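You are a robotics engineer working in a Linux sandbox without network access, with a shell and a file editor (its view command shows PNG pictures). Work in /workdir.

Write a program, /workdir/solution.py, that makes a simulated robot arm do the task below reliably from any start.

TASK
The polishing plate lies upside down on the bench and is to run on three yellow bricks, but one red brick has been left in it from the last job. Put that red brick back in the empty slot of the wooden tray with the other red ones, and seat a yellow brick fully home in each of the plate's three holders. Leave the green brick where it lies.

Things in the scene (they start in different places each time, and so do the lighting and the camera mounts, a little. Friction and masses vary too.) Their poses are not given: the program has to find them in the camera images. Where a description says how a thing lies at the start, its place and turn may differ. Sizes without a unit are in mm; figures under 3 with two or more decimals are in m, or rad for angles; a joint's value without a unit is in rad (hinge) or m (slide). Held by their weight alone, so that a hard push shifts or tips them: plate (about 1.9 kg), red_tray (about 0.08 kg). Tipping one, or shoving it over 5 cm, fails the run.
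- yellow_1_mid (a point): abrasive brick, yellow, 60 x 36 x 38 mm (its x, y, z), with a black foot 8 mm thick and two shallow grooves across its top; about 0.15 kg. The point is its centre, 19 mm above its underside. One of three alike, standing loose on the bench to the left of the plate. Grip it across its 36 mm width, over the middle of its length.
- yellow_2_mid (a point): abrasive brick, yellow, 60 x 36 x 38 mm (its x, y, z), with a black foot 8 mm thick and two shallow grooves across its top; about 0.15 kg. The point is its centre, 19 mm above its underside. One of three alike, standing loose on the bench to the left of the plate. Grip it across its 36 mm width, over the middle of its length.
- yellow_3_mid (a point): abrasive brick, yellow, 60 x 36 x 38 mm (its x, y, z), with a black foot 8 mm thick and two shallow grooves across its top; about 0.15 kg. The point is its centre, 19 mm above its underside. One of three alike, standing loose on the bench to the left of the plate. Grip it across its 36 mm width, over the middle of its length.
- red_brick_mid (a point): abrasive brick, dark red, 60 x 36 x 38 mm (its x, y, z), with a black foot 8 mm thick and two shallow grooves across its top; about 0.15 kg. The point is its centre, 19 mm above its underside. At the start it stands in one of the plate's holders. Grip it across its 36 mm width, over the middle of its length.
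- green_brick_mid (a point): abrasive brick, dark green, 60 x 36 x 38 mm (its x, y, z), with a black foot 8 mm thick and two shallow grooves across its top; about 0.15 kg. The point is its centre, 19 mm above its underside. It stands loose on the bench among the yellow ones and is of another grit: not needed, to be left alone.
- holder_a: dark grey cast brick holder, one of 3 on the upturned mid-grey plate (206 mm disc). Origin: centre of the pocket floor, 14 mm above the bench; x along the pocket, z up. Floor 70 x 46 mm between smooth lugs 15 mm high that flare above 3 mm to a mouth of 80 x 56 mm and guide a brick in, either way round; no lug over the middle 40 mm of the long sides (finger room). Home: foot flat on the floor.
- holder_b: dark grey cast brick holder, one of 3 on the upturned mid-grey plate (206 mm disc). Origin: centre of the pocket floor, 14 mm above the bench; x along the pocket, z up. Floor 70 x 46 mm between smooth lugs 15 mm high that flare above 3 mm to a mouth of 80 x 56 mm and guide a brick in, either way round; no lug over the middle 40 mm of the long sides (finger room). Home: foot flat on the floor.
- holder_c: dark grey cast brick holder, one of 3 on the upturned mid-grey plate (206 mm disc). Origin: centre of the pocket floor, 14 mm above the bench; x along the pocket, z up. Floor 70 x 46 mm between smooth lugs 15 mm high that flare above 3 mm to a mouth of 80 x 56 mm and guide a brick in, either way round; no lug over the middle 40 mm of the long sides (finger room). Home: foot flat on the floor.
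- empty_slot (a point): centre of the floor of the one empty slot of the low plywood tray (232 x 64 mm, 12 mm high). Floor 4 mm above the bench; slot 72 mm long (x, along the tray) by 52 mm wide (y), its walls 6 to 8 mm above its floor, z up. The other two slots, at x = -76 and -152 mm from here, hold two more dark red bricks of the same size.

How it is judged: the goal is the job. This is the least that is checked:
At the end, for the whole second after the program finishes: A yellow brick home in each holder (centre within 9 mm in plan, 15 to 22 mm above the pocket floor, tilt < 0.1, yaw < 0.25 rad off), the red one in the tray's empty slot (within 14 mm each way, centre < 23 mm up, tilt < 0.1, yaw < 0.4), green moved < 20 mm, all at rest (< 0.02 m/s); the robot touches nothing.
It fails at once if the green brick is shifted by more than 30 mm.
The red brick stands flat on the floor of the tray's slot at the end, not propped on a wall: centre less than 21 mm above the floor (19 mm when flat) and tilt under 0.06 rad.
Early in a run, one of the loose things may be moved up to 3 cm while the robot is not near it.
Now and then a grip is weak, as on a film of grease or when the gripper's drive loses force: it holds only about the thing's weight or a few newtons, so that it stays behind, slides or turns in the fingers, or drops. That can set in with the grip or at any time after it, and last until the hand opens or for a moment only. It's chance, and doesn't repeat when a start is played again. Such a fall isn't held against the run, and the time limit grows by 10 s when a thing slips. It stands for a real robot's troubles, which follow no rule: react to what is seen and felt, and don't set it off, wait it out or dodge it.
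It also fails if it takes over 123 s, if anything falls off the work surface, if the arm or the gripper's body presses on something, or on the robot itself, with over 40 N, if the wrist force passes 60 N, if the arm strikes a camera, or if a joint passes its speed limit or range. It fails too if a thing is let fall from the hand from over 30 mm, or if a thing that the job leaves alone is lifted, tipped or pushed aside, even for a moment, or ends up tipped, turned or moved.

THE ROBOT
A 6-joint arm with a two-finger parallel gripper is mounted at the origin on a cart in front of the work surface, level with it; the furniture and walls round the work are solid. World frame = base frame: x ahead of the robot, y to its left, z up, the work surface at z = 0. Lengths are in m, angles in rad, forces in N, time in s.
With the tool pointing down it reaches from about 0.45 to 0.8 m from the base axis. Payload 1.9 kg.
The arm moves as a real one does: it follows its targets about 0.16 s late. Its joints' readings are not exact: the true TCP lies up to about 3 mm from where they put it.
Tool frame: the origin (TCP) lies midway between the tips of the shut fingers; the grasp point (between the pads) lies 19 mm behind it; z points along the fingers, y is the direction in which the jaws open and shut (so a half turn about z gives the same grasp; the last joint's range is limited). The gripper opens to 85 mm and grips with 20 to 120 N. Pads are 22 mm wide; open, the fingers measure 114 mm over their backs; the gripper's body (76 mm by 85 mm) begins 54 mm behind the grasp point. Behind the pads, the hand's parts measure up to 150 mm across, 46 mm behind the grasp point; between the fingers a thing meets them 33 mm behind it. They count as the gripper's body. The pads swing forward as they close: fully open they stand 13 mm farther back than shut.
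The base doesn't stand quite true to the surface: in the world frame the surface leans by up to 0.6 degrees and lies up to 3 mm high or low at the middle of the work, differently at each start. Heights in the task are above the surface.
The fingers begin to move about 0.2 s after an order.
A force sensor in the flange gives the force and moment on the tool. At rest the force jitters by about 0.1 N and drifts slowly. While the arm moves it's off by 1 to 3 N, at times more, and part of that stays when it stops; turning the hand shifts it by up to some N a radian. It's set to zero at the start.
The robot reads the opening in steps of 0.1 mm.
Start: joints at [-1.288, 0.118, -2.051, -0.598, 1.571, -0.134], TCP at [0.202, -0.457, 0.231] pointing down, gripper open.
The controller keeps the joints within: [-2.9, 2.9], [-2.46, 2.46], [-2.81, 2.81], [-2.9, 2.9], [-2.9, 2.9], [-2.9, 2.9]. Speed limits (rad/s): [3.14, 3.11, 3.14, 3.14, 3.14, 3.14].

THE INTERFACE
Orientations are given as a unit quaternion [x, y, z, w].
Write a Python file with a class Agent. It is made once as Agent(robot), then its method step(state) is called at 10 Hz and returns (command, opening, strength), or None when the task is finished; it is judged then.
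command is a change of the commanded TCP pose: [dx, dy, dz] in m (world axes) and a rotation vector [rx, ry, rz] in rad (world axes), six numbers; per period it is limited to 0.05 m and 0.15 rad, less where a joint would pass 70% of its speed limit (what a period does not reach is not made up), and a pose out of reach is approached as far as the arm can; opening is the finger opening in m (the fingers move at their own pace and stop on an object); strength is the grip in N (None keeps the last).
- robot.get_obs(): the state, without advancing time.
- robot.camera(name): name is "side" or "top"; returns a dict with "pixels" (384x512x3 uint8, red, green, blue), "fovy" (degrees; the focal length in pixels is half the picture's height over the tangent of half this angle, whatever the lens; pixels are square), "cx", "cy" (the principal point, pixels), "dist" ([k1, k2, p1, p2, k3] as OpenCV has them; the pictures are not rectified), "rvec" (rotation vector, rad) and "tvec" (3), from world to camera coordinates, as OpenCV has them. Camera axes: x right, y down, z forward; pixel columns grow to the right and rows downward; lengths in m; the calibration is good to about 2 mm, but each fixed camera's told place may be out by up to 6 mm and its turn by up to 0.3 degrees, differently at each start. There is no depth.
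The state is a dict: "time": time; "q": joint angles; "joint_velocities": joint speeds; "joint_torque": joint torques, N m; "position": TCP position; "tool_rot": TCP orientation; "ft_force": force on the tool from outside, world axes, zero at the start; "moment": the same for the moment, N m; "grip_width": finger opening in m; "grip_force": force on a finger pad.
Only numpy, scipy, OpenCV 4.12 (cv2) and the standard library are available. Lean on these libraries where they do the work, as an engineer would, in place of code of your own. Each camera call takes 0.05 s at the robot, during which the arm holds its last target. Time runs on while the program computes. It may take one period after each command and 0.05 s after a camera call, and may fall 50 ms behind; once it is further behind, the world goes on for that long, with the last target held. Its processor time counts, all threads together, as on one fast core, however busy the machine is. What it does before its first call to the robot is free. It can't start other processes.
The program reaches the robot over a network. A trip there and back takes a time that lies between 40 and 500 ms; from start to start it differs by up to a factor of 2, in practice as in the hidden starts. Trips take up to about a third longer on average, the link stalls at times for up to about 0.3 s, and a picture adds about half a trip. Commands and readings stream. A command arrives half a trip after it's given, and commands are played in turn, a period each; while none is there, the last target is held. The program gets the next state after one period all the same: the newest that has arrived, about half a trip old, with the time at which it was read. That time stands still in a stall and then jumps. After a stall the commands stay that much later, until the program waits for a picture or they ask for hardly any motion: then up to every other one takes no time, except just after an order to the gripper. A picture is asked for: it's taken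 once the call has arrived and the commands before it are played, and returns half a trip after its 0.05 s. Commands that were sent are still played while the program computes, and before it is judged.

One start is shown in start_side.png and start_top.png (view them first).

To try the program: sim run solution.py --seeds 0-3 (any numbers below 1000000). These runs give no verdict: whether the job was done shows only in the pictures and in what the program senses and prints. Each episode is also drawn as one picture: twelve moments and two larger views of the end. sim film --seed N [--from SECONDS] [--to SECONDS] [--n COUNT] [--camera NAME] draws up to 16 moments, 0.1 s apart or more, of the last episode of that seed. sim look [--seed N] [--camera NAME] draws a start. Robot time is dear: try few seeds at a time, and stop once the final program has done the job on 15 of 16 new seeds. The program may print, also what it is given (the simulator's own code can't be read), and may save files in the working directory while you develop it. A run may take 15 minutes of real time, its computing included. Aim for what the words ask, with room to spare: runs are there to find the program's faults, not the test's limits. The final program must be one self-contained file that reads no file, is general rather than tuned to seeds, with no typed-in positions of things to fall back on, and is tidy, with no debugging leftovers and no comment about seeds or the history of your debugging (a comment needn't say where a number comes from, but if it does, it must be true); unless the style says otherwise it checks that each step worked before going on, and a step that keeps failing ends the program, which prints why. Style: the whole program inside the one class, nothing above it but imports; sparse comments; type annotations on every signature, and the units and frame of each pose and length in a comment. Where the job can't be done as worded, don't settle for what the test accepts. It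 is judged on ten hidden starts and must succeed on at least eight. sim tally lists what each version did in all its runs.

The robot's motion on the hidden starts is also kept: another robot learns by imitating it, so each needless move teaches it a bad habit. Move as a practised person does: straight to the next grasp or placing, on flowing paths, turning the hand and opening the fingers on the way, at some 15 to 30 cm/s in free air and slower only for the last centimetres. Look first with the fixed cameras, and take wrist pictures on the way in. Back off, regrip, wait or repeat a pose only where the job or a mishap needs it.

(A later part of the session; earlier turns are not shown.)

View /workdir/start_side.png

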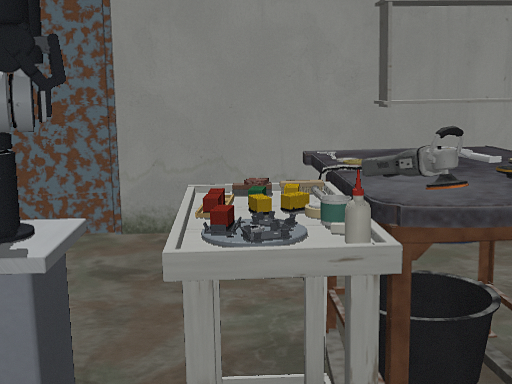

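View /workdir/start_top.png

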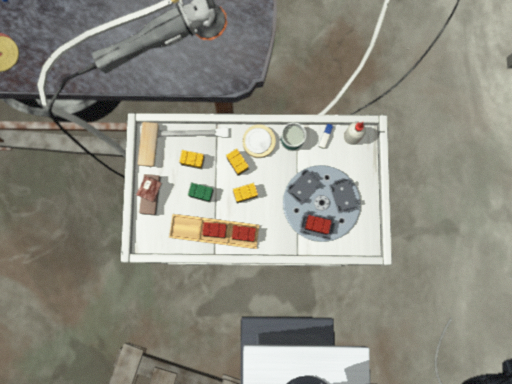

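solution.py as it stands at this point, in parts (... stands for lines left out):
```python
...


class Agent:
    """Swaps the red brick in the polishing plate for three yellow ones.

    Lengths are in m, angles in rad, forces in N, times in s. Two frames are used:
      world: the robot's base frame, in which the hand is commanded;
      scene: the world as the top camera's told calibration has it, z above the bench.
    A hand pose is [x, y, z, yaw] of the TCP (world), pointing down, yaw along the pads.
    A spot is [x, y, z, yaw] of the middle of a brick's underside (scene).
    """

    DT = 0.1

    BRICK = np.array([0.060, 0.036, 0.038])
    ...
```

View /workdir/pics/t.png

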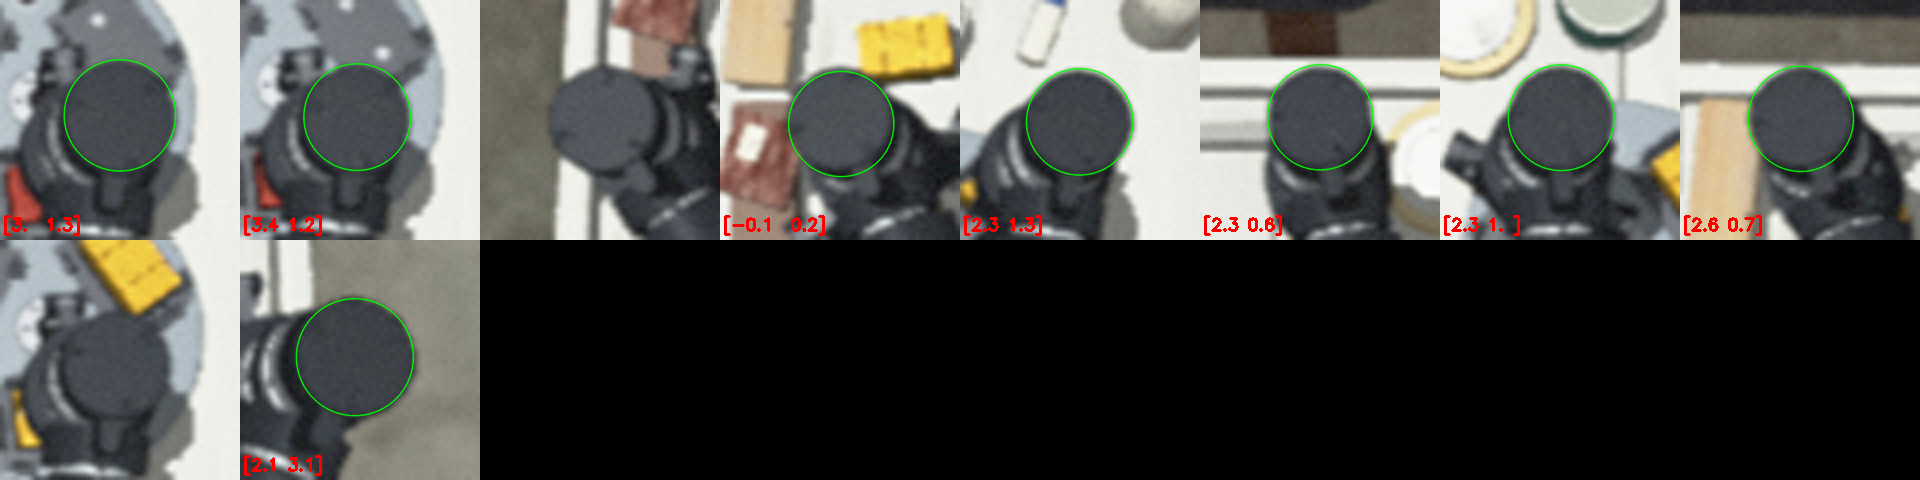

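```bash
cd /workdir; cat > solution.py <<'E'
import itertools
from collections.abc import Generator
from types import SimpleNamespace
from typing import Any

import cv2
import numpy as np
from scipy import ndimage
from scipy.optimize import least_squares, linear_sum_assignment
from scipy.spatial import Delaunay, cKDTree
from scipy.spatial.transform import Rotation


class Agent:
    """Swaps the red brick in the polishing plate for three yellow ones.

    Lengths are in m, angles in rad, forces in N and times in s. There are two frames:
      world: the robot's base frame, in which the hand is commanded;
      scene: the world as the top camera's told calibration has it, z above the bench.
    A pose is [x, y, z, yaw, tilt] of the TCP (world): pointing down, the pads' width
    along yaw, then tilted about the jaw axis.
    A spot is [x, y, z, yaw] of the middle of a brick's underside (scene).
    The job is a generator that yields one pose per control period.
    """

    DT = 0.1

    # Parts, m, each in its own frame.
    BRICK = np.array([0.060, 0.036, 0.038])
    FOOT = 0.008
    TRAY = np.array([0.232, 0.064, 0.012])
    SLOT = np.array([0.072, 0.052])
    SLOT_PITCH = 0.076
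    SLOT_FLOOR = 0.004
    PLATE_RADIUS = 0.103
    PLATE_TOP = 0.010
    HOLE_RADIUS = 0.070
    HOLDER_RADIUS = 0.062
    HOLDER = np.array([0.088, 0.064])
    POCKET = np.array([0.070, 0.046])
    HOLDER_FLOOR = 0.014
    LUG_TOP = 0.029
    LUG_GAP = 0.040
    SCREW_OFFSET = 0.020
    CLUTTER_TOP = 0.022
    REACH = np.array([[0.33, -0.35], [0.80, 0.55]])  # corners of the area searched (scene)

    # The hand, m; heights are behind the TCP on the tool axis.
    CAP_HEIGHT = 0.2895
    CAP_RADIUS = 0.027
    BODY_TOP = 0.1725
    BODY_RADIUS = 0.0375
    PAD_WIDTH = 0.022
    FINGER = 0.0145
    MAX_OPENING = 0.084
    WRIST_BEARING = -0.13  # rad, the last joint's angle with the hand's yaw on its bearing
    WRIST_RANGE = 2.7  # rad

    GRIP_DEPTH = 0.012  # m, from the TCP down to the underside of a held brick
    HOVER = 0.023  # m above the floor; from here down a brick cannot fall clear of the pads
    LEAD = 0.003  # m, most that the target may run ahead of the stiff arm near a contact
    STRENGTH = 20.0  # N
    TOUCH = 3.0  # N
    SPEED = 0.28  # m/s
    ACCEL = 0.7  # m/s^2
    TURN_RATE = 1.35  # rad/s
    ROLL_TILTS = np.array([0.42, -0.74])  # rad, at the pick and the set-down of a toppled brick
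    MAX_TRIES = 7

    def __init__(self, robot: Any) -> None:
        cv2.setNumThreads(1)
        self.robot = robot
        self.state = robot.get_obs()
        self.rotation = Rotation.from_quat(self.state["tool_rot"])
        axis = self.rotation.apply([1, 0, 0])
        self.pose = np.r_[self.state["position"], np.arctan2(axis[1], axis[0]), 0.0]  # commanded
        self.opening = self.MAX_OPENING
        self.held_width = 0.0  # m, zero while the hand is empty
        self.caps = []  # pairs of the wrist cap's centre (world) and its pixel
        self.correction = np.zeros(6)  # turn and shift of the top camera (camera frame)
        self.plate = None  # [x, y, direction of the first holder] (scene)
        self.tray = None  # [x, y, direction of the empty slot] (scene)
        self.bricks = []
        self.wanted = []  # the bricks that are to be moved
        self.clutter = None  # plan points of other coloured things (scene)
        self.area = None  # the part of the bench that the work takes up (scene)
        self.script = self.job()

    def step(self, state: dict) -> tuple[np.ndarray, float, float] | None:
        self.state = state
        try:
            pose = next(self.script)
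        except StopIteration:
            return None
        except RuntimeError as error:
            print(f"Stopped: {error}.")
            return None
        rotation = Rotation.from_euler("xyz", [np.pi, pose[4], pose[3]])
        command = np.r_[pose[:3] - self.pose[:3], (rotation * self.rotation.inv()).as_rotvec()]
        self.pose, self.rotation = np.array(pose), rotation
        return command, self.opening, self.STRENGTH

    # ---- The job

    def job(self) -> Generator:
        self.take_stock()
        while True:
            if all(map(self.is_home, self.wanted)):
                yield from self.inspect()
                if all(map(self.is_home, self.wanted)):
                    print("Done: the red brick is in the tray and the three yellow ones are home.")
                    return
            brick, goal, yaws = self.plan()
            brick.tries += 1
            if brick.tries > self.MAX_TRIES:
                raise RuntimeError(f"a {brick.colour} brick is not in place after {self.MAX_TRIES} tries")
            if brick.posture == "lost":
                yield from self.search(brick)
            grip = self.choose_grip(brick)
            if brick.posture == "upright" and grip.plain:
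                yield from self.transfer(brick, grip, goal, yaws)
            elif brick.posture == "toppled" and grip.plain:
                yield from self.set_upright(brick, grip)
            else:
                pose = self.grip_pose(brick, grip, self.pose[3])
                if (yield from self.pick(brick, grip, pose)):
                    yield from self.park(brick, grip)

    def take_stock(self) -> None:
        for _ in range(3):
            self.bricks, self.plate, self.tray = [], None, None
            self.look()
            yellow = [b for b in self.bricks if b.colour == "yellow"]
            red = [b for b in self.bricks if b.colour == "red" and b.spot[2] == self.HOLDER_FLOOR]
            if self.tray is not None and len(yellow) == 3 and len(red) == 1:
                break
        else:
            raise RuntimeError("cannot find the tray, the plate with a red brick and three yellow bricks")
        self.wanted = red + yellow
        things = [self.box(b.spot, b.size) for b in self.bricks] + [self.box(np.insert(self.tray, 2, 0), self.TRAY)]
        self.area = Delaunay(np.vstack(things + [self.box(h, self.BRICK) for h in self.holders()])[:, :2])
        pixels = np.argwhere(self.without(self.masks["warm"], things)[::3, ::3])[:, ::-1] + self.origin
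        self.clutter = cKDTree(self.unproject(self.top, np.vstack([pixels, [0, 0]]), self.CLUTTER_TOP)[:, :2])

    def seat_of(self, brick: SimpleNamespace) -> int | None:
        """Index of the holder, or 0 for the slot, in which the brick stands."""
        for index, seat in enumerate([self.slot()] if brick.colour == "red" else self.holders()):
            play = ((self.SLOT if brick.colour == "red" else self.POCKET) - self.BRICK[:2]) / 2
            inside = np.all(abs(self.relative(brick.spot, seat)) < play + 0.0025)
            if inside and abs(np.sin(brick.spot[3] - seat[3])) < 0.2:
                return index
        return None

    def is_home(self, brick: SimpleNamespace) -> bool:
        return brick.seated and brick.posture == "upright" and self.seat_of(brick) is not None

    def plan(self) -> tuple[SimpleNamespace, int, tuple[float, float]]:
        """Next brick, its seat and the hand's yaws (world) at both, on the quickest round."""
        waiting = [b for b in self.wanted if not self.is_home(b)]
        urgent = [b for b in waiting if b.colour == "red" or b.tries]
        holders, slot = self.holders(), self.slot()
        taken = [self.seat_of(b) for b in self.wanted if b.colour == "yellow" and self.is_home(b)]
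        best = (np.inf, None)
        for rest in itertools.permutations([b for b in waiting if not (b.colour == "red" or b.tries)]):
            order = urgent + list(rest)
            for seats in itertools.permutations([i for i in range(3) if i not in taken]):
                free, stops = iter(seats), [self.pose[:4]]
                for brick in order:
                    stops += [brick.spot, slot if brick.colour == "red" else holders[next(free)]]
                yaws = [self.pose[3:4]] + [self.yaw_options(stop) for stop in stops[1:]]
                cost, choice = np.zeros(len(yaws[-1])), []
                for i in range(len(stops) - 1, 0, -1):
                    legs = cost + np.hypot(np.linalg.norm(stops[i][:2] - stops[i - 1][:2]) / self.SPEED,
                                           (yaws[i] - yaws[i - 1][:, None]) / self.TURN_RATE)
                    cost, choice = legs.min(axis=1), [legs.argmin(axis=1)] + choice
                total = cost[0] + 1.0 * (not order[0].fresh)
                if total < best[0]:
                    seat = 0 if order[0].colour == "red" else seats[0]
                    best = (total, (order[0], seat, (yaws[1][choice[0][0]], yaws[2][choice[1][choice[0][0]]])))
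        return best[1]

    def transfer(self, brick: SimpleNamespace, grip: SimpleNamespace, seat: int,
                 yaws: tuple[float, float]) -> Generator:
        """Takes an upright brick to its seat."""
        if not self.caps:
            yield from self.register(brick, grip, yaws[0])
        if not (yield from self.pick(brick, grip, self.grip_pose(brick, grip, yaws[0]))):
            return
        if abs(self.held_width - self.BRICK[1]) > 0.0012:
            yield from self.park(brick, grip)
            return
        spot = self.slot() if brick.colour == "red" else self.holders()[seat]
        target = self.hand_pose(spot, grip.depth, yaws[1])
        hover = target + [0, 0, self.HOVER, 0, 0]
        if not (yield from self.carry(brick, self.path(hover, grip.depth, 0.05))):
            return
        slide = self.slide_in_hand(brick, grip.depth)
        if slide is None and brick.doubted:
            yield from self.park(brick, grip)
            return
        expected = target[2] + (self.HOVER if slide is None else max(slide, 0.0))
        if not (yield from self.lower(brick, expected + 0.0035, target[2] - 0.006)):
            return
        brick.seated = self.pose[2] < target[2] + max(slide or 0.0, 0.0) + 0.006
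        brick.doubted = not brick.seated
        brick.spot = spot
        yield from self.release(brick)
        if not brick.seated:
            print(f"The {brick.colour} brick touched down too early.")
            brick.posture = "lost"

    def register(self, brick: SimpleNamespace, grip: SimpleNamespace, yaw: float) -> Generator:
        """Glances at the hand on its way down to the first brick, to learn the camera's error."""
        self.opening = grip.opening
        for aside in (0.0, 0.05, 0.12):
            hover = self.grip_pose(brick, grip, yaw) + [0, -aside, 0.042, 0, 0]
            yield from self.path(hover, self.GRIP_DEPTH)
            yield from self.settle(0.012)
            self.look()
            if self.caps:
                return
        raise RuntimeError("cannot find the wrist in the top picture")

    def pick(self, brick: SimpleNamespace, grip: SimpleNamespace, pose: np.ndarray) -> Generator:
        """Grips the brick at pose (world) and returns whether it is held."""
        self.opening = grip.opening
        unsure = brick.posture == "askew"
        above = pose + [0, 0, 0.02 * unsure, 0, 0]
        offset = self.pose[:3] - above[:3]
        if offset[2] > 0 and np.linalg.norm(offset[:2]) < 0.02 and abs(self.pose[3] - pose[3]) < 0.2:
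            route = self.descent(above)
        else:
            route = self.path(above, self.GRIP_DEPTH)
        for point in [*route, above]:
            yield point
            if self.state["ft_force"][2] > 12 and self.state["position"][2] < pose[2] + 0.05:
                print(f"The fingers met something on the way to a {brick.colour} brick.")
                yield np.r_[self.pose[:2], self.state["position"][2] + 0.005, self.pose[3:]]
                brick.posture = "lost"
                return False
        if unsure:
            yield from self.creep(pose[2], self.state["ft_force"][2])
        brick.seated = False
        for attempt in range(2):
            self.opening = 0.0
            yield self.pose
            if attempt == 0:
                self.look(brick)
            for _ in range(12):
                if self.state["grip_force"] > self.STRENGTH / 2 or self.state["grip_width"] < 0.025:
                    break
                yield self.pose
            if self.state["grip_width"] < 0.025:
                break
            if self.state["grip_force"] > self.STRENGTH / 2:
                self.held_width = self.state["grip_width"]
                return True
            print(f"The grip on a {brick.colour} brick is weak.")
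            yield from self.open_hand(grip.opening)
        print(f"No hold on a {brick.colour} brick.")
        yield from self.open_hand(grip.opening)
        brick.posture = "lost"
        return False

    def dropped(self, brick: SimpleNamespace) -> bool:
        """Notes whether the brick has left the fingers, and if so opens them."""
        if self.state["grip_width"] > min(self.held_width, self.BRICK[1]) - 0.004:
            return False
        print(f"A {brick.colour} brick slipped out at {self.state['time']:.1f} s.")
        brick.posture = "lost"
        brick.spot = np.r_[self.state["position"][:2], 0.0, self.pose[3]]
        self.held_width, self.opening = 0.0, self.BRICK[1] + 0.02
        return True

    def carry(self, brick: SimpleNamespace, route: np.ndarray) -> Generator:
        """Follows the poses (world) and returns whether the brick is still held."""
        for point in route:
            stride = point - self.pose
            if self.dropped(brick):
                stride[2] = max(stride[2], self.state["position"][2] - self.pose[2], 0.0)
                for share in (0.7, 0.35):
                    yield self.pose + share * stride
                return False
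            yield point
        return True

    def lower(self, brick: SimpleNamespace, near: float, lowest: float) -> Generator:
        """Sinks to TCP height near (world), feels on for the floor, and returns whether still held."""
        free = self.state["ft_force"][2]
        if near < self.pose[2] - 0.001:
            if not (yield from self.carry(brick, self.descent(np.r_[self.pose[:2], near, self.pose[3:]]))):
                return False
        for point in self.creep(lowest, free):
            if self.dropped(brick):
                return False
            yield point
        return True

    def creep(self, lowest: float, free: float) -> Generator:
        """Sinks until the upward force exceeds free by a touch, or to TCP height lowest (world)."""
        for _ in range(80):
            height = self.state["position"][2]
            if self.state["ft_force"][2] - free > self.TOUCH:
                self.opening = max(self.opening, self.held_width + 0.014)
                yield np.r_[self.pose[:2], min(height, self.pose[2] + 0.03), self.pose[3:]]
                return
            if self.pose[2] <= lowest:
                return
            sink = np.clip(self.pose[2] - height + self.LEAD, 0.0001, 0.0012)
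            yield self.pose - [0, 0, sink, 0, 0]

    def release(self, brick: SimpleNamespace) -> Generator:
        opening = min(self.held_width + 0.014, self.MAX_OPENING)
        if self.opening == 0.0:
            self.opening = opening
            yield self.pose
        self.held_width, brick.checked = 0.0, False
        self.look(brick)
        yield from self.open_hand(opening)

    def open_hand(self, opening: float) -> Generator:
        self.opening = opening
        for _ in range(20):
            if self.state["grip_width"] > opening - 0.011 and self.state["grip_force"] < 1:
                return
            yield self.pose
        raise RuntimeError("the fingers do not open")

    def inspect(self) -> Generator:
        """Withdraws the hand and looks at the bricks that have not yet been seen in their seats."""
        unchecked = [b for b in self.wanted if not b.checked]
        if unchecked:
            yield from self.stand_aside(min((b.spot for b in unchecked), key=self.leftness))
        for brick in unchecked:
            if not brick.checked:
                yield from self.search(brick)

    @staticmethod
    def leftness(spot: np.ndarray) -> float:
        return spot[1]

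    # ---- Mishaps

    def stand_aside(self, spot: np.ndarray) -> Generator:
        """Looks with the hand to the right of spot (scene), where the arm hides none of it."""
        if self.pose[1] > spot[1] - 0.13:
            pose = np.array([np.clip(spot[0], 0.47, 0.55), spot[1] - 0.14, 0.11, self.pose[3], 0.0])
            middle = np.arctan2(pose[1], pose[0]) + self.WRIST_BEARING
            pose[3] = np.clip(pose[3], middle - self.WRIST_RANGE, middle + self.WRIST_RANGE)
            yield from self.path(pose, self.GRIP_DEPTH)
            yield from self.settle(0.015)
        self.look()

    def search(self, brick: SimpleNamespace) -> Generator:
        """Finds a brick again, however it lies."""
        if self.pose[2] > 0.06 and brick.posture == "lost":
            self.look()
            if brick.fresh:
                return
        near = brick.spot
        for _ in range(3):
            yield from self.stand_aside(near)
            if brick.fresh:
                return
            if not self.find_fallen(brick):
                near = np.r_[self.plate[0], min(near[1], self.plate[1]) - 0.05]
            elif brick.spot[1] > self.pose[1] + 0.11:
                print(f"The {brick.colour} brick lies {brick.posture}.")
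                return
            else:
                near = brick.spot
        raise RuntimeError(f"cannot find a {brick.colour} brick again")

    def park(self, brick: SimpleNamespace, grip: SimpleNamespace) -> Generator:
        """Puts the held brick on free bench, where it settles flat and can be gripped afresh."""
        spot = self.free_spot(brick, np.arange(6) * np.pi / 6)
        depth = max(grip.depth, self.GRIP_DEPTH) + 0.022
        if (yield from self.carry(brick, self.path(self.hand_pose(spot, depth, self.pose[3]), depth))):
            if (yield from self.lower(brick, depth, 0.005)):
                brick.spot, brick.posture, brick.doubted = spot, "lost", False
                yield from self.release(brick)

    def set_upright(self, brick: SimpleNamespace, grip: SimpleNamespace) -> Generator:
        """Rolls a toppled brick about the jaw axis until it falls onto its foot."""
        reach = 0.010  # m, from the brick's centre on to the TCP

        def tilted(spot: np.ndarray, centre: float, tilt: float) -> np.ndarray:
            pose = self.hand_pose(spot, centre - reach * np.cos(tilt), self.pose[3])
            pose[:2] -= reach * np.sin(tilt) * np.array([np.cos(pose[3]), np.sin(pose[3])])
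            pose[4] = tilt
            return pose

        yaw = self.hand_pose(brick.spot, 0.0, self.pose[3])[3]
        first, second = self.ROLL_TILTS * np.sign(np.cos(yaw - brick.spot[3]))
        if not (yield from self.pick(brick, grip, tilted(brick.spot, brick.size[2] / 2, first))):
            return
        rest = np.pi / 2 - abs(second - first)
        centre = (brick.size[0] * np.cos(rest) + brick.size[2] * np.sin(rest)) / 2
        spot = self.free_spot(brick, np.array([np.pi / 2]))
        pose = tilted(spot, centre + 0.008, second)
        if (yield from self.carry(brick, self.path(pose, 0.025))):
            yield from self.settle(0.005)
            if (yield from self.lower(brick, pose[2], pose[2] - 0.014)):
                brick.spot, brick.posture = spot, "lost"
                yield from self.release(brick)

    def free_spot(self, brick: SimpleNamespace, turns: np.ndarray) -> np.ndarray:
        """Roomy spot (scene) near the hand for the brick, its yaw one of turns off its bearing."""
        cell = 0.004
        grid = np.stack(np.meshgrid(*(np.arange(*span, cell) for span in self.REACH.T), indexing="ij"), axis=-1)
        room = cell * ndimage.distance_transform_edt(self.relief(grid, brick) == 0)
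        points = grid[::2, ::2].reshape(-1, 2)
        points = points[(self.area.find_simplex(points) >= 0) & (np.linalg.norm(points, axis=1) > 0.47)]
        shape = np.array([-0.028 - 0.016j, -0.028 + 0.016j, 0.028 - 0.016j, 0.028 + 0.016j, 0, -0.046j, 0.046j])
        yaws = np.arctan2(points[:, 1], points[:, 0])[:, None] + turns
        probes = (points @ [1, 1j])[:, None, None] + np.exp(1j * yaws)[..., None] * shape
        cells = (np.array([probes.real, probes.imag]) - self.REACH[0][:, None, None, None]) / cell
        clearance = ndimage.map_coordinates(room, cells, order=1).min(axis=2)
        effort = np.linalg.norm(points - self.pose[:2], axis=1)[:, None] + 0.05 * abs(np.sin(yaws - self.pose[3]))
        i, j = np.unravel_index(np.argmax(np.minimum(clearance, 0.03) - 0.04 * effort), clearance.shape)
        return np.r_[points[i], 0.0, yaws[i, j]]

    # ---- Grips

    def choose_grip(self, brick: SimpleNamespace) -> SimpleNamespace:
        """Most central grip with room for the fingers; plain if it is the usual one across the width."""
        default = brick.spot[2] + self.GRIP_DEPTH
        best = None
        for turn, shift, gap in itertools.product((0, 1), (0.0, -0.01, 0.01, -0.018, 0.018), (0.020, 0.014, 0.010)):
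            length, width = brick.size[turn], brick.size[1 - turn]
            opening = min(width + gap + 0.008 * (brick.posture == "askew"), self.MAX_OPENING)
            if abs(shift) > length / 3 or opening < width + 0.008:
                continue
            yaw = brick.spot[3] + turn * np.pi / 2
            across = np.linspace(width / 2 + 0.003, opening / 2 + self.FINGER + 0.002, 7)
            pads = shift + np.linspace(-1, 1, 5)[:, None] * (self.PAD_WIDTH / 2 + 0.002) + 1j * np.r_[across, -across]
            pads = brick.spot[:2] @ [1, 1j] + pads * np.exp(1j * yaw)
            height = max(default, self.relief(np.stack([pads.real, pads.imag], axis=-1), brick).max())
            cost = 3 * (height - default) + abs(shift) + 0.2 * (0.02 - gap) + 0.04 * turn
            if height < brick.spot[2] + brick.size[2] - 0.011 and (best is None or cost < best.cost):
                plain = not turn and not shift and (brick.posture == "upright" or height == default)
                best = SimpleNamespace(cost=cost, turn=turn, shift=shift, opening=opening, height=height,
                                       depth=height - brick.base, plain=plain)
                if cost == 0:
                    break
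        if best is None:
            raise RuntimeError(f"no room for the fingers round a {brick.colour} brick")
        return best

    def grip_pose(self, brick: SimpleNamespace, grip: SimpleNamespace, yaw: float) -> np.ndarray:
        """Pose (world) for the grip, turned as near to yaw as it can be."""
        angle = brick.spot[3] + grip.turn * np.pi / 2
        spot = np.r_[brick.spot[:2] + grip.shift * np.array([np.cos(angle), np.sin(angle)]), brick.spot[2], angle]
        return self.hand_pose(spot, grip.height - spot[2], yaw)

    def hand_pose(self, spot: np.ndarray, depth: float, yaw: float) -> np.ndarray:
        """Pose (world) with the TCP depth above spot (scene), along it and turned nearest to yaw."""
        x, y, _ = self.to_world(spot[:3] + [0, 0, self.BRICK[2] / 2])
        options = self.yaw_options(spot)
        return np.array([x, y, spot[2] + depth, options[np.argmin(abs(options - yaw))], 0.0])

    def yaw_options(self, spot: np.ndarray) -> np.ndarray:
        """Yaws (world) along spot (scene) that the last joint can reach."""
        options = spot[3] % np.pi + np.pi * np.arange(-2, 2)
        return options[abs(options - np.arctan2(spot[1], spot[0]) - self.WRIST_BEARING) < self.WRIST_RANGE]

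    def relief(self, points: np.ndarray, ignored: SimpleNamespace | None) -> np.ndarray:
        """Height of what stands at the plan points (scene), one brick left out."""
        height = np.zeros(points.shape[:-1])
        if self.clutter is not None:
            height[np.isfinite(self.clutter.query(points, distance_upper_bound=0.002)[0])] = self.CLUTTER_TOP
        if self.plate is not None:
            height[np.linalg.norm(points - self.plate[:2], axis=-1) < self.PLATE_RADIUS] = self.PLATE_TOP
            for holder in self.holders():
                local = abs(self.relative(points, holder))
                height[np.all(local < self.HOLDER / 2, axis=-1)] = self.LUG_TOP
                gap = (local[..., 0] < self.LUG_GAP / 2) & (local[..., 1] < self.HOLDER[1] / 2)
                height[gap | np.all(local < self.POCKET / 2, axis=-1)] = self.HOLDER_FLOOR
        if self.tray is not None:
            local = abs(self.relative(points, self.tray))
            height[np.all(local < self.TRAY[:2] / 2, axis=-1)] = self.TRAY[2]
            local[..., 0] = np.minimum(local[..., 0], abs(local[..., 0] - self.SLOT_PITCH))
            height[np.all(local < self.SLOT / 2, axis=-1)] = self.SLOT_FLOOR
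        for brick in self.bricks:
            if brick is not ignored:
                inside = np.all(abs(self.relative(points, brick.spot)) < brick.size[:2] / 2, axis=-1)
                height[inside] = np.maximum(height[inside], brick.spot[2] + brick.size[2])
        return height

    # ---- Paths

    def path(self, goal: np.ndarray, depth: float, end_speed: float = 0.0) -> np.ndarray:
        """Poses (world) that rise, cross over and sink onto goal, clear to depth below the TCP."""
        start = self.pose
        share = (1 - np.cos(np.linspace(0, np.pi, 121))) / 2
        poses = start + np.outer(share, goal - start)
        across = (goal - start)[1::-1] * [1, -1]
        span = max(np.linalg.norm(across), 1e-6)
        greens = [b.spot[:2] for b in self.bricks if b.colour == "green"]
        if self.held_width and greens and span > 0.15:
            # A brick is carried past the green one rather than over it.
            for bow in (0.0, 0.05, -0.05, 0.1, -0.1, 0.17, -0.17):
                plan = poses[:, :2] + np.outer(bow * np.sin(np.pi * share), across)
                if np.linalg.norm(plan - greens[0], axis=1).min() > 0.05:
                    poses[:, :2] = plan
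                    break
        around = np.mgrid[-3:4, -3:4].reshape(2, -1).T * 0.018
        highest = max(self.relief(poses[::4, None, :2] + around, None).max(), 0.04)
        cruise = max(highest + 0.026 + depth, goal[2])
        run = min(0.5, 0.07 / span)
        dip = 1 - np.sqrt(1 - (1 - np.minimum(share / run, 1)) ** 2)
        poses[:, 2] = (cruise + max(start[2] - cruise, 0) * (1 - share) ** 1.3
                       - np.clip(cruise - start[2], 0, 0.03) * dip - np.clip(cruise - goal[2], 0, 0.022) * dip[::-1])
        return self.timed(np.vstack([start, poses, goal]), 0.0, end_speed)

    def descent(self, goal: np.ndarray) -> np.ndarray:
        """Poses (world) down to goal that put a small offset right first."""
        line = goal.copy()
        line[2] = 0.65 * self.pose[2] + 0.35 * goal[2]
        return self.timed(np.array([self.pose, line, goal]), 0.04, 0.01)

    def timed(self, poses: np.ndarray, start_speed: float, end_speed: float) -> np.ndarray:
        """One pose (world) per period along a polyline of poses, slowing for bends and the end."""
        weights = np.r_[1, 1, 1, [self.SPEED / self.TURN_RATE] * 2]
        length = np.r_[0, np.cumsum(np.linalg.norm(np.diff(poses, axis=0) * weights, axis=1) + 1e-9)]
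        s = np.linspace(0, length[-1], int(length[-1] / 0.002) + 3)
        poses = np.column_stack([np.interp(s, length, column) for column in poses.T])
        smooth = ndimage.gaussian_filter1d(poses[:, :3], 3, axis=0, mode="nearest")
        curvature = np.linalg.norm(np.gradient(np.gradient(smooth, s, axis=0), s, axis=0), axis=1)
        limit = np.minimum(1.5 * self.ACCEL / (curvature + 1e-6), self.SPEED**2)
        limit = np.minimum(limit, (0.04 + 3.0 * (s[-1] - s)) ** 2)
        limit[0], limit[-1] = start_speed**2, end_speed**2
        speed = np.sqrt((limit + 2 * self.ACCEL * abs(s[:, None] - s)).min(axis=1))
        time = np.r_[0, np.cumsum(2 * np.diff(s) / (speed[1:] + speed[:-1]))]
        ticks = np.linspace(0, time[-1], int(np.ceil(time[-1] / self.DT)) + 1)[1:]
        return np.column_stack([np.interp(ticks, time, column) for column in poses.T])

    def settle(self, tolerance: float) -> Generator:
        for _ in range(20):
            if np.linalg.norm(self.state["position"] - self.pose[:3]) < tolerance:
                return
            yield self.pose
        raise RuntimeError("the arm does not reach its target")

    # ---- Cameras

    def picture(self, name: str) -> SimpleNamespace:
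        shot = self.robot.camera(name)
        self.state = self.robot.get_obs()
        focal = shot["pixels"].shape[0] / 2 / np.tan(np.radians(shot["fovy"]) / 2)
        return SimpleNamespace(
            rgb=shot["pixels"].astype(np.float32) / 255,
            matrix=np.array([[focal, 0, shot["cx"]], [0, focal, shot["cy"]], [0, 0, 1]]),
            dist=np.asarray(shot["dist"], float),
            rot=cv2.Rodrigues(np.asarray(shot["rvec"], float))[0],
            shift=np.asarray(shot["tvec"], float))

    @staticmethod
    def project(view: SimpleNamespace, points: np.ndarray) -> np.ndarray:
        """Pixels of points given in the frame of the view's calibration."""
        local = np.reshape(points, (-1, 3)) @ view.rot.T + view.shift
        return cv2.projectPoints(local, np.zeros(3), np.zeros(3), view.matrix, view.dist)[0][:, 0]

    @staticmethod
    def unproject(view: SimpleNamespace, pixels: np.ndarray, z: float) -> np.ndarray:
        """Points at height z, in the frame of the view's calibration, that are seen at pixels."""
        flat = cv2.undistortPoints(np.array(pixels, float).reshape(-1, 1, 2), view.matrix, view.dist)[:, 0]
        rays = np.c_[flat, np.ones(len(flat))] @ view.rot
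        eye = -view.rot.T @ view.shift
        return eye + rays * ((z - eye[2]) / rays[:, 2:])

    @staticmethod
    def sample(image: np.ndarray, pixels: np.ndarray) -> np.ndarray:
        return cv2.remap(image, pixels.astype(np.float32), None, cv2.INTER_CUBIC)

    def corrected(self, correction: np.ndarray) -> SimpleNamespace:
        turn = cv2.Rodrigues(correction[:3])[0]
        return SimpleNamespace(matrix=self.top.matrix, dist=self.top.dist, rot=turn @ self.top.rot,
                               shift=turn @ self.top.shift + correction[3:])

    def to_world(self, point: np.ndarray) -> np.ndarray:
        """Takes a point from the scene to the world."""
        return self.unproject(self.corrected(self.correction), self.project(self.top, point), point[2])[0]

    def calibrate(self) -> None:
        """Registers the top camera to the arm by the outline of the wrist's round cap."""
        if abs(self.pose[4]) > 0.01 or np.linalg.norm(self.state["position"][:2] - self.pose[:2]) > 0.005:
            return
        centre = self.state["position"] - Rotation.from_quat(self.state["tool_rot"]).apply([0, 0, self.CAP_HEIGHT])
        view = self.corrected(self.correction)
        away = centre + view.rot.T @ view.shift
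        angles = np.arctan2(away[1], away[0]) + np.linspace(-1.55, 1.55, 41)
        rim = centre + self.CAP_RADIUS * np.c_[np.cos(angles), np.sin(angles), 0 * angles]
        middle, rim = self.project(view, centre)[0], self.project(view, rim)
        if not np.all((middle > 30) & (middle < np.array(self.top.rgb.shape[1::-1]) - 30)):
            return
        normals = (rim - middle) / np.linalg.norm(rim - middle, axis=1, keepdims=True)
        light = cv2.pow(self.top.rgb, 2.2)
        colour = np.median(self.sample(light, (middle + 0.3 * (rim - middle))[None])[0], axis=0)
        unlike = np.linalg.norm(light - colour, axis=2) / np.linalg.norm(colour)

        reach = 3 if self.caps else 9
        shifts = np.mgrid[-reach:reach + 0.5:0.5, -reach:reach + 0.5:0.5].reshape(2, -1).T
        inner, outer = (np.clip(self.sample(unlike, rim + shifts[:, None] + side * normals), 0.15, 0.8)
                        for side in (-2.2, 0.8))
        shift = shifts[np.argmax((outer - 2 * inner).sum(axis=1))]
        steps = np.arange(-3, 2.6, 0.125)
        profiles = self.sample(unlike, rim[:, None] + shift + steps[:, None] * normals[:, None])
        slopes = ndimage.gaussian_filter1d(profiles, 3, axis=1, order=1, mode="nearest") / 0.125
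        peaks = (slopes == ndimage.maximum_filter1d(slopes, 9, axis=1)) & (slopes > 0.2)
        clear = peaks.any(axis=1)
        edge = steps[peaks.argmax(axis=1)][clear]

        def misfit(offset: np.ndarray) -> np.ndarray:
            return normals[clear] @ offset - edge

        if clear.sum() < 20:
            return
        fit = least_squares(misfit, np.zeros(2), loss="cauchy", f_scale=0.3)
        good = normals[clear][abs(fit.fun) < 0.5]
        if len(good) < 20 or np.linalg.eigvalsh(good.T @ good)[0] < 5:
            return
        self.caps.append((centre, middle + shift + fit.x))
        points, pixels = (np.array(column) for column in zip(*self.caps))

        def error(correction: np.ndarray) -> np.ndarray:
            miss = self.project(self.corrected(correction), points) - pixels
            return np.r_[miss.ravel() / 0.4, correction[:3] / 0.0025, correction[3:] / 0.004]

        self.correction = least_squares(error, self.correction, x_scale=0.003, method="lm").x

    def slide_in_hand(self, brick: SimpleNamespace, depth: float) -> float | None:
        """How much lower than depth (m) the held brick hangs, or None if it is not seen level."""
        view = self.picture("side")
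        tcp = self.state["position"]
        sight = tcp + view.rot.T @ view.shift
        sight = sight[:2] / np.linalg.norm(sight[:2])

        # The shoulders of the gripper's dark body give this camera's error.
        along, down = np.linspace(-0.9, 0.9, 10), np.linspace(0.004, 0.03, 5)
        sideways = np.r_[along, [-1] * 5, [1] * 5] * self.BODY_RADIUS
        rim = tcp + np.c_[np.outer(sideways, [sight[1], -sight[0]]), self.BODY_TOP - np.r_[0 * along, down, down]]
        normals = np.repeat([[0, -1], [-1, 0], [1, 0]], [10, 5, 5], axis=0)
        shifts = np.mgrid[-9:9.5:0.5, -9:9.5:0.5].reshape(2, -1).T
        rim = self.project(view, rim) + shifts[:, None]
        grey = cv2.GaussianBlur(view.rgb.mean(axis=2), (0, 0), 0.8)
        shift = shifts[np.argmax((self.sample(grey, rim + normals) - self.sample(grey, rim - normals)).sum(axis=1))]

        # Yellow bricks show their foot's near edge; the tray hides it, but not the far top edge.
        side = 1 if brick.colour == "red" else -1
        ends, flanks = np.linspace(-0.011, 0.011, 5), np.array([-0.025, -0.022, -0.019, 0.019, 0.022, 0.025])
        edge = np.r_[self.BRICK[0] / 2 + 1j * ends, flanks + 0.5j * self.BRICK[1]] * np.exp(1j * self.pose[3])
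        facing = side * (np.r_[[1] * 5, [1j] * 6] * np.exp(1j * self.pose[3]) / (sight @ [1, 1j])).real
        edge = (edge * np.sign(facing))[abs(facing) > 0.5]
        level = (self.BRICK[2] if side > 0 else self.FOOT) - depth
        slides = np.arange(-0.008, 0.022, 0.001)
        points = tcp + np.stack(np.broadcast_arrays(edge.real, edge.imag, level - slides[:, None]), axis=-1)
        pixels = (self.project(view, points) + shift).reshape(len(slides), -1, 2)
        r, g, b = cv2.split(view.rgb)
        tint = (r - g if side > 0 else g - b) / (r + 0.1)
        inside, outside = (self.sample(tint, pixels + [0, way * side]) > 0.4 for way in (1.3, -1.3))
        matches = slides[(inside & ~outside).mean(axis=1) > 0.6]
        return float(matches[matches > matches[-1] - 0.006].mean()) if len(matches) else None

    # ---- The top picture

    def look(self, held: SimpleNamespace | None = None) -> None:
        """Updates the camera's error and everything that the arm does not hide."""
        self.top = self.picture("top")
        self.calibrate()
        self.segment()
        before = self.plate
        self.find_plate()
        if before is not None and np.linalg.norm(self.plate[:2] - before[:2]) > 0.002:
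            for brick in self.bricks:
                if brick.spot[2] == self.HOLDER_FLOOR:
                    place = self.relative(brick.spot, before) @ [1, 1j] * np.exp(1j * self.plate[2])
                    brick.spot = np.r_[self.plate[:2] + [place.real, place.imag], brick.spot[2],
                                       brick.spot[3] + self.plate[2] - before[2]]
        outlines = {colour: self.blobs(self.masks[colour]) for colour in ("red", "yellow", "green")}
        self.find_tray(outlines["red"])
        for colour, blobs in outlines.items():
            self.track(colour, [spot for spot in map(self.fit_upright, blobs) if spot is not None], held)

    def track(self, colour: str, spots: list[np.ndarray], held: SimpleNamespace | None) -> None:
        """Matches the upright bricks seen at spots (scene) to the known ones."""
        known = [b for b in self.bricks if b.colour == colour]
        if not self.wanted:
            self.bricks += [SimpleNamespace(colour=colour, spot=s, base=s[2], size=self.BRICK, posture="upright",
                                            fresh=True, seated=False, checked=False, doubted=False, tries=0)
                            for s in spots]
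            return
        for brick in known:
            brick.fresh = False
        if not spots or not known:
            return
        cost = np.array([[np.linalg.norm(b.spot[:2] - s[:2]) for s in spots] for b in known])
        for row, brick in zip(cost, known):
            row[:] = 0.06 + 0.1 * row if brick.posture == "lost" else np.where(row < 0.045, row, 1.0)
        for i, j in zip(*linear_sum_assignment(cost)):
            brick = known[i]
            if cost[i, j] < 1 and brick is not held:
                brick.spot, brick.base, brick.size = spots[j], spots[j][2], self.BRICK
                brick.posture, brick.fresh, brick.checked = "upright", True, True

    def segment(self) -> None:
        """Colour masks of the searched area, at three times the picture's resolution."""
        corners = self.project(self.top, np.array(list(itertools.product(*self.REACH.T, (0.0,)))))
        low, high = np.maximum(corners.min(axis=0), 0).astype(int), corners.max(axis=0).astype(int)
        self.origin = low - 1 / 3
        crop = cv2.resize(self.top.rgb[low[1]:high[1], low[0]:high[0]], None, fx=3, fy=3)
        hue, sat, value = cv2.split(cv2.cvtColor(crop, cv2.COLOR_RGB2HSV))
        lit = value > 0.12
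        red = ((hue < 20) | (hue > 340)) & lit
        amber = (hue >= 20) & (hue < 75) & lit
        if not self.wanted:
            # Glare washes all colours out alike, so saturation is taken relative to the red bricks'.
            self.vivid = np.percentile(np.r_[sat[red & (sat > 0.3) & (value > 0.5)], 0.6], 70)
        sat = sat / self.vivid
        core = cv2.morphologyEx((amber & (hue > 36) & (sat > 0.82)).astype(np.uint8), cv2.MORPH_OPEN, np.ones((9, 9)))
        yellow = cv2.dilate(core, cv2.getStructuringElement(cv2.MORPH_ELLIPSE, (11, 11))) > 0
        self.masks = {"yellow": yellow & amber & (sat > 0.47), "red": red & (sat > 0.45),
                      "green": (hue > 100) & (hue < 175) & lit & (sat > 0.27),
                      "warm": (red | amber) & ~yellow & (sat > 0.33), "black": value < 0.38}

    def blobs(self, mask: np.ndarray) -> list[np.ndarray]:
        """Outlines (pixels) of the larger patches in a mask."""
        mask = cv2.morphologyEx(mask.astype(np.uint8), cv2.MORPH_OPEN, np.ones((5, 5)))
        contours = cv2.findContours(mask, cv2.RETR_EXTERNAL, cv2.CHAIN_APPROX_NONE)[0]
        return [c[::3, 0] / 3 + self.origin for c in contours if cv2.contourArea(c) > 700]

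    def without(self, mask: np.ndarray, bodies: list[np.ndarray]) -> np.ndarray:
        """The mask less the silhouettes of convex bodies, given by their corners (scene)."""
        mask = mask.astype(np.uint8)
        for corners in bodies:
            hull = cv2.convexHull(np.round(3 * (self.project(self.top, corners) - self.origin)).astype(np.int32))
            cv2.fillConvexPoly(mask, hull, 0)
            cv2.polylines(mask, [hull], True, 0, 5)
        return mask

    @staticmethod
    def box(spot: np.ndarray, size: np.ndarray, bottom: float = 0.0) -> np.ndarray:
        """Corners (scene) of the part above bottom of a box that stands at spot."""
        x, y, z = np.array(list(itertools.product(
            (-size[0] / 2, size[0] / 2), (-size[1] / 2, size[1] / 2), (bottom, size[2])))).T
        cos, sin = np.cos(spot[3]), np.sin(spot[3])
        return spot[:3] + np.c_[cos * x - sin * y, sin * x + cos * y, z]

    @staticmethod
    def relative(points: np.ndarray, frame: np.ndarray) -> np.ndarray:
        """Plan position of points along and across a frame given as [x, y, ..., yaw]."""
        cos, sin = np.cos(frame[-1]), np.sin(frame[-1])
        return (points[..., :2] - frame[:2]) @ np.array([[cos, -sin], [sin, cos]])

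    def outside(self, corners: np.ndarray, pixels: np.ndarray) -> np.ndarray:
        """Signed distance (pixels) of pixels from the silhouette of a convex body (scene)."""
        image = self.project(self.top, corners)
        hull = image[cv2.convexHull(image.astype(np.float32), returnPoints=False)[:, 0]]
        edges = np.roll(hull, -1, axis=0) - hull
        normals = edges[:, ::-1] * [1, -1] / np.linalg.norm(edges, axis=1, keepdims=True)
        return (pixels @ normals.T - (hull * normals).sum(axis=1)).max(axis=1)

    def fit_box(self, outline: np.ndarray, z: float, height: float) -> tuple[np.ndarray, np.ndarray, float]:
        """Spot (scene), size and misfit (pixels) of a box at z whose lit upper part has this outline."""
        plan = self.unproject(self.top, outline, z + 0.8 * height)[:, :2]
        (x, y), sides, angle = cv2.minAreaRect((plan * 1000).astype(np.float32))

        def misfit(p: np.ndarray) -> np.ndarray:
            corners = self.box(np.array([p[0], p[1], z, p[2]]), np.r_[p[3:], height], height - 0.018)
            return self.outside(corners, outline) + 0.35

        guess = [x / 1000, y / 1000, np.radians(angle + 90 * (sides[0] < sides[1])), max(sides) / 1000, min(sides) / 1000]
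        fit = least_squares(misfit, guess, x_scale=[0.003, 0.003, 0.1, 0.003, 0.003], method="lm", ftol=0.01, max_nfev=40)
        return np.insert(fit.x[:3], 2, z), np.r_[fit.x[3:], height], np.sqrt(np.mean(fit.fun**2))

    def support(self, spot: np.ndarray, size: np.ndarray) -> np.ndarray:
        """Heights (scene) of the bench, plate and tray under a brick at spot."""
        corners = self.box(spot, size - [0.008, 0.008, 0])[::2, :2].reshape(2, 2, 2)
        bricks, clutter, self.bricks, self.clutter = self.bricks, self.clutter, [], None
        heights = self.relief(ndimage.zoom(corners, (5, 3, 1), order=1), None)
        self.bricks, self.clutter = bricks, clutter
        return heights

    def fit_upright(self, outline: np.ndarray) -> np.ndarray | None:
        """Spot (scene) of the brick with this outline (pixels), if it stands flat on its foot."""
        if not 50 < len(outline) < 100:
            return None
        spot, size, misfit = self.fit_box(outline, 0.007, self.BRICK[2])
        if misfit > 0.65 or np.any(abs(size - self.BRICK) > [0.005, 0.004, 1]):
            return None
        heights = self.support(spot, self.BRICK)
        pixel = self.project(self.top, spot[:3] + [0, 0, 0.029])
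        spot[:3] = self.unproject(self.top, pixel, np.median(heights) + 0.029)[0]
        spot[2] = np.median(heights)
        return spot if np.ptp(self.support(spot, self.BRICK)) == 0 else None

    def find_fallen(self, brick: SimpleNamespace) -> bool:
        """Works out how a brick lies that is not upright; a toppled one gets the yaw of its top."""
        others = [self.box(b.spot, b.size) for b in self.bricks if b is not brick]
        for name in (brick.colour, "black"):
            fits = []
            for outline in self.blobs(self.without(self.masks[name], others)):
                spot, size, misfit = self.fit_box(outline, 0.0, self.BRICK[1])
                plan = self.unproject(self.top, outline, self.CLUTTER_TOP)[:, :2]
                if np.median(self.clutter.query(plan)[0]) < 0.003 or size[0] > 0.08:
                    continue
                if name != "black" or (misfit < 0.6 and np.all(abs(size - self.BRICK) < 0.008)):
                    fits.append((np.linalg.norm(spot[:2] - brick.spot[:2]) - 100 * size[0] * size[1], spot, size, outline))
            if fits:
                break
        else:
            return False
        _, spot, size, outline = fits[np.argmin([fit[0] for fit in fits])]
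        heights = self.support(spot, size + [0.006, 0.006, 0])
        brick.base, brick.checked = heights.min(), True
        body = self.BRICK[2] - self.FOOT
        on_side = abs(size[0] - self.BRICK[0]) < 0.005 and abs(size[1] - body) < 0.003
        on_end = abs(size[0] - self.BRICK[1]) < 0.005 and abs(size[1] - body) < 0.005
        if heights.max() > 0 or not (on_side or on_end or name == "black"):
            z = heights.mean()
            brick.spot, brick.size, _ = self.fit_box(outline, z, self.BRICK[2])
            brick.size = np.maximum(brick.size, self.BRICK[1])
            brick.posture = "askew"
            return True
        brick.posture = "toppled"
        if name == "black":
            brick.spot, brick.size = spot + [0, 0, 0, np.pi / 2], self.BRICK[[1, 0, 2]]
            return True
        brick.size = self.BRICK[[2, 0, 1] if on_side else [2, 1, 0]]
        spot = self.fit_box(outline, 0.0, brick.size[2])[0]
        ups = spot[3] + np.pi / 2 * np.array([1, 3] if on_side else [0, 1, 2, 3])
        feet = spot[:2] @ [1, 1j] - np.outer(np.exp(1j * ups), body / 2 + self.FOOT / 2 + np.linspace(-0.01j, 0.01j, 7))
        pixels = self.project(self.top, np.stack(np.broadcast_arrays(feet.real, feet.imag, brick.size[2]), axis=-1))
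        up = ups[np.argmin(self.sample(self.top.rgb[..., 0], pixels.reshape(len(ups), -1, 2)).mean(axis=1))]
        brick.spot = np.r_[spot[:2] - self.FOOT / 2 * np.array([np.cos(up), np.sin(up)]), 0.0, up]
        return True

    def find_tray(self, reds: list[np.ndarray]) -> None:
        """Fits the tray's outline, starting from its last place or from two red bricks in line."""
        outlines = self.blobs(self.masks["warm"])
        if not outlines:
            return
        pixels = np.vstack(outlines)
        centres = np.reshape([self.unproject(self.top, r.mean(axis=0), 0.03)[0, :2] for r in reds], (-1, 2))
        known = self.tray is not None
        guesses = [self.tray] if known else []
        for middle, end in itertools.permutations(centres, 2):
            x, y = middle - end
            if abs(np.hypot(x, y) - self.SLOT_PITCH) < 0.016 and (not known or np.cos(np.arctan2(y, x) - self.tray[2]) > 0):
                guesses.append(np.r_[middle, np.arctan2(y, x)])

        def misfit(place: np.ndarray, points: np.ndarray) -> np.ndarray:
            return self.outside(self.box(np.insert(place, 2, 0), self.TRAY), points)

        best = 140
        for place in guesses:
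            for scale in (3.0, 0.5):
                points = pixels[abs(misfit(place, pixels)) < 4 * scale]
                if len(points) > 50:
                    place = least_squares(misfit, place, args=(points,), x_scale=[0.003, 0.003, 0.03],
                                          loss="cauchy", f_scale=scale, ftol=1e-3).x
            edge = self.relative(self.unproject(self.top, pixels, 0.006)[abs(misfit(place, pixels)) < 1], place)
            ends = np.sum((abs(edge[:, 0]) > self.TRAY[0] / 2 - 0.005) & (abs(edge[:, 1]) < 0.025))
            if len(edge) > best and ends > 12:
                local = self.relative(centres, place)
                flipped = not known and local[np.all(abs(local) < self.TRAY[:2] / 2, axis=1), 0].sum() > 0
                best, self.tray = len(edge), place + [0, 0, np.pi * flipped]
                if best > 190:
                    return

    def specks(self, sign: int, sigma: float, contrast: float, z: float) -> np.ndarray:
        """Small dark (sign 1) or bright (sign -1) round marks at height z, as x + iy (scene)."""
        smooth = cv2.GaussianBlur(sign * np.log(self.top.rgb[..., 2] + 0.2), (0, 0), sigma)
        xx, yy, xy = (cv2.Sobel(smooth, cv2.CV_32F, *order, scale=sigma**2 / 4) for order in ((2, 0), (0, 2), (1, 1)))
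        roundness = (xx + yy) / 2 - np.hypot((xx - yy) / 2, xy)
        peaks = (roundness == cv2.dilate(roundness, np.ones((5, 5)))) & (roundness > contrast)
        cells = np.argwhere(peaks[1:-1, 1:-1])
        if not len(cells):
            return np.zeros(0, complex)
        windows = np.array([smooth[r:r + 3, c:c + 3] for r, c in cells])
        lines = np.stack([windows.sum(axis=1), windows.sum(axis=2)], axis=1)
        fine = np.clip((lines[..., 0] - lines[..., 2]) / (2 * (lines @ [1, -2, 1])), -1, 1)
        points = self.unproject(self.top, cells[:, ::-1] + 1 + fine, z)[:, :2]
        return points[np.all((points > self.REACH[0]) & (points < self.REACH[1]), axis=1)] @ [1, 1j]

    def find_plate(self) -> None:
        """Matches the plate's four dark holes and six bright screws to specks in the picture."""
        turns = np.exp(2j * np.pi / 3 * np.arange(3))
        model = np.r_[0, -self.HOLE_RADIUS * turns,
                      np.outer(turns, self.HOLDER_RADIUS + 1j * self.SCREW_OFFSET * np.array([-1, 1])).ravel()]
        bright = np.arange(len(model)) > 3
        holes, screws = self.specks(1, 1.5, 0.07, self.PLATE_TOP), self.specks(-1, 1.1, 0.025, self.HOLDER_FLOOR)
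        found = np.r_[holes, screws]
        kinds = np.arange(len(found)) >= len(holes)
        apart = abs(found[:, None] - found)
        layouts = []
        for a, b in itertools.combinations(range(len(model)), 2):
            i, j = np.nonzero((abs(apart - abs(model[b] - model[a])) < 0.002)
                              & (kinds == bright[a])[:, None] & (kinds == bright[b]))
            turn = np.exp(1j * np.angle((found[j] - found[i]) / (model[b] - model[a])))
            layouts += list((found[i] + found[j])[:, None] / 2 + np.outer(turn, model - (model[a] + model[b]) / 2))
        layouts = np.reshape(layouts, (-1, len(model)))
        if self.plate is not None:
            layouts = layouts[abs(layouts[:, 0] - self.plate[:2] @ [1, 1j]) < 0.05]
        if not len(layouts):
            return
        marks = np.stack(np.broadcast_arrays(layouts.real, layouts.imag, bright), axis=-1)
        miss, index = cKDTree(np.c_[found.real, found.imag, kinds]).query(marks, distance_upper_bound=0.002)
        best = np.argmax(np.maximum(0.004 - miss, 0).sum(axis=1))
        hit = np.isfinite(miss[best])
        if hit.sum() < (6 if self.plate is None else 4):
            return
        own, seen = model[hit], found[index[best, hit]]
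        angle = np.angle(np.vdot(own - own.mean(), seen - seen.mean()))
        centre = seen.mean() - own.mean() * np.exp(1j * angle)
        if self.plate is not None:
            angle = self.plate[2] + (angle - self.plate[2] + np.pi / 3) % (2 * np.pi / 3) - np.pi / 3
        self.plate = np.array([centre.real, centre.imag, angle])

    def holders(self) -> list[np.ndarray]:
        """Spots (scene) of the three pockets' floors."""
        angles = self.plate[2] + 2 * np.pi / 3 * np.arange(3)
        return [np.r_[self.plate[:2] + self.HOLDER_RADIUS * np.array([np.cos(a), np.sin(a)]),
                      self.HOLDER_FLOOR, a + np.pi / 2] for a in angles]

    def slot(self) -> np.ndarray:
        """Spot (scene) of the floor of the tray's empty slot."""
        along = np.array([np.cos(self.tray[2]), np.sin(self.tray[2])])
        return np.r_[self.tray[:2] + self.SLOT_PITCH * along, self.SLOT_FLOOR, self.tray[2]]
E
cat > off.py <<'E'
from u import *
import time,sys
from solution import Agent
np.set_printoptions(precision=1,suppress=True,linewidth=200)
P,L=pickle.load(open(sorted(glob.glob('data/e_*'))[-1],'rb'))
class R:
    def __init__(s,c,o): s.c=c;s.o=o
    def get_obs(s): return s.o
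    def camera(s,n): return s.c
def looks(f,cam='top'):
    L=pickle.load(open(f,'rb'))
    return [(e[2],L[i+1][1]) for i,e in enumerate(L[:-1]) if e[0]=='cam' and e[1]==cam and L[i+1][0]=='obs']
if __name__=='__main__':
  for g in G:
    a=Agent(R(g[0],P[0][2])); t=time.process_time(); a.take_stock(); t1=time.process_time(); b,seat,y=a.plan(); t2=time.process_time(); gs=[a.choose_grip(b) for b in a.wanted]; t3=time.process_time()
    print('%.3f %.3f %.3f'%(t1-t,t2-t1,t3-t2),''.join(b.colour[0] for b in a.bricks),[(round(g.opening*1e3),round(g.depth*1e3),g.plain) for g in gs])
    print('    ',*[(a.fit_box(o,.007,.038)[1][:2]*1e3).round() for c in ('red','yellow','green') for o in a.blobs(a.masks[c]) if a.fit_upright(o) is not None])
  for K in ([(p[0],p[2]) for p in P],looks(sorted(glob.glob('data/r_*'))[0])):
    print()
    for c,o in K[1:]:
        a=Agent(R(c,o)); a.top=a.picture('top'); a.calibrate()
        print(a.caps and (a.unproject(a.top,a.caps[-1][1],a.caps[-1][0][2])-a.caps[-1][0])[0,:2]*1e3,end=' ')
E
python3 off.py | sed 's/np.True_/T/g'
```

```text
0.077 0.004 0.001 rrryyyg [(56, 12, True), (56, 12, True), (56, 12, True), (56, 12, True)]
     [61. 34.] [60. 33.] [63. 38.] [60. 36.] [60. 36.] [61. 36.] [58. 34.]
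0.058 0.004 0.001 rrryyyg [(56, 12, True), (56, 12, True), (56, 12, True), (56, 12, True)]
     [58. 35.] [58. 35.] [63. 37.] [60. 36.] [60. 36.] [61. 36.] [58. 36.]
0.044 0.004 0.001 rrryyyg [(56, 12, True), (56, 12, True), (56, 12, True), (56, 12, True)]
     [60. 34.] [60. 35.] [63. 37.] [62. 37.] [60. 38.] [60. 37.] [59. 34.]
0.049 0.004 0.001 rrryyyg [(56, 12, True), (56, 12, True), (56, 12, True), (56, 12, True)]
     [58. 34.] [58. 35.] [62. 38.] [60. 36.] [61. 36.] [60. 37.] [57. 35.]
0.054 0.003 0.001 rrryyyg [(56, 12, True), (56, 12, True), (56, 12, True), (56, 12, True)]
     [58. 34.] [58. 34.] [62. 37.] [59. 35.] [59. 35.] [58. 36.] [57. 35.]
0.056 0.004 0.001 rrryyyg [(56, 12, True), (56, 12, True), (56, 12, True), (56, 12, True)]
     [59. 34.] [59. 34.] [61. 38.] [58. 36.] [59. 35.] [60. 36.] [58. 34.]
0.040 0.004 0.001 rrryyyg [(56, 12, True), (56, 12, True), (56, 12, True), (56, 12, True)]
     [59. 36.] [59. 36.] [62. 35.] [59. 36.] [59. 35.] [59. 36.] [58. 33.]
0.049 0.004 0.001 rrryyyg [(56, 12, True), (56, 12, True), (56, 12, True), (56, 12, True)]
     [59. 34.] [58. 34.] [62. 38.] [59. 35.] [59. 36.] [60. 36.] [58. 35.]
0.054 0.004 0.001 rrryyyg [(56, 12, True), (56, 12, True), (56, 12, True), (56, 12, True)]
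     [58. 34.] [58. 35.] [64. 37.] [60. 36.] [60. 35.] [61. 36.] [58. 35.]
0.054 0.004 0.001 rrryyyg [(56, 12, True), (56, 12, True), (56, 12, True), (56, 12, True)]
     [59. 35.] [58. 35.] [62. 38.] [60. 37.] [60. 36.] [60. 37.] [57. 33.]
0.062 0.004 0.001 rrryyyg [(56, 12, True), (56, 12, True), (56, 12, True), (56, 12, True)]
     [59. 36.] [60. 36.] [62. 38.] [58. 36.] [59. 35.] [59. 36.] [57. 34.]
0.053 0.004 0.001 rrryyyg [(56, 12, True), (56, 12, True), (56, 12, True), (56, 12, True)]
     [59. 34.] [60. 35.] [62. 38.] [59. 36.] [60. 36.] [60. 36.] [58. 35.]
0.060 0.004 0.001 rrryyyg [(56, 12, True), (56, 12, True), (56, 12, True), (56, 12, True)]
     [59. 36.] [59. 36.] [63. 37.] [61. 35.] [61. 35.] [60. 37.] [57. 34.]
0.053 0.004 0.001 rrryyyg [(56, 12, True), (56, 12, True), (56, 12, True), (56, 12, True)]
     [57. 34.] [57. 34.] [63. 37.] [59. 36.] [60. 36.] [59. 37.] [59. 35.]
0.050 0.004 0.001 rrryyyg [(56, 12, True), (56, 12, True), (56, 12, True), (56, 12, True)]
     [59. 35.] [59. 36.] [61. 36.] [60. 36.] [59. 37.] [60. 37.] [59. 34.]
0.048 0.004 0.001 rrryyyg [(56, 12, True), (56, 12, True), (56, 12, True), (56, 12, True)]
     [59. 34.] [59. 35.] [61. 36.] [60. 35.] [59. 35.] [60. 34.] [57. 34.]

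[1.9 1.5] [2.2 0.7] [2.4 1. ] [2.3 0.8] [2.5 1. ] [3.  1.1] [1.9 1.9] 
[2.9 0.5] [3.3 1. ] [3.4 1.6] [3.4 1.8] [2.8 0.8] [3.3 0.9] [3.  0.8] [3.4 1.4] [3.3 0.5] [2.6 2.2]
```

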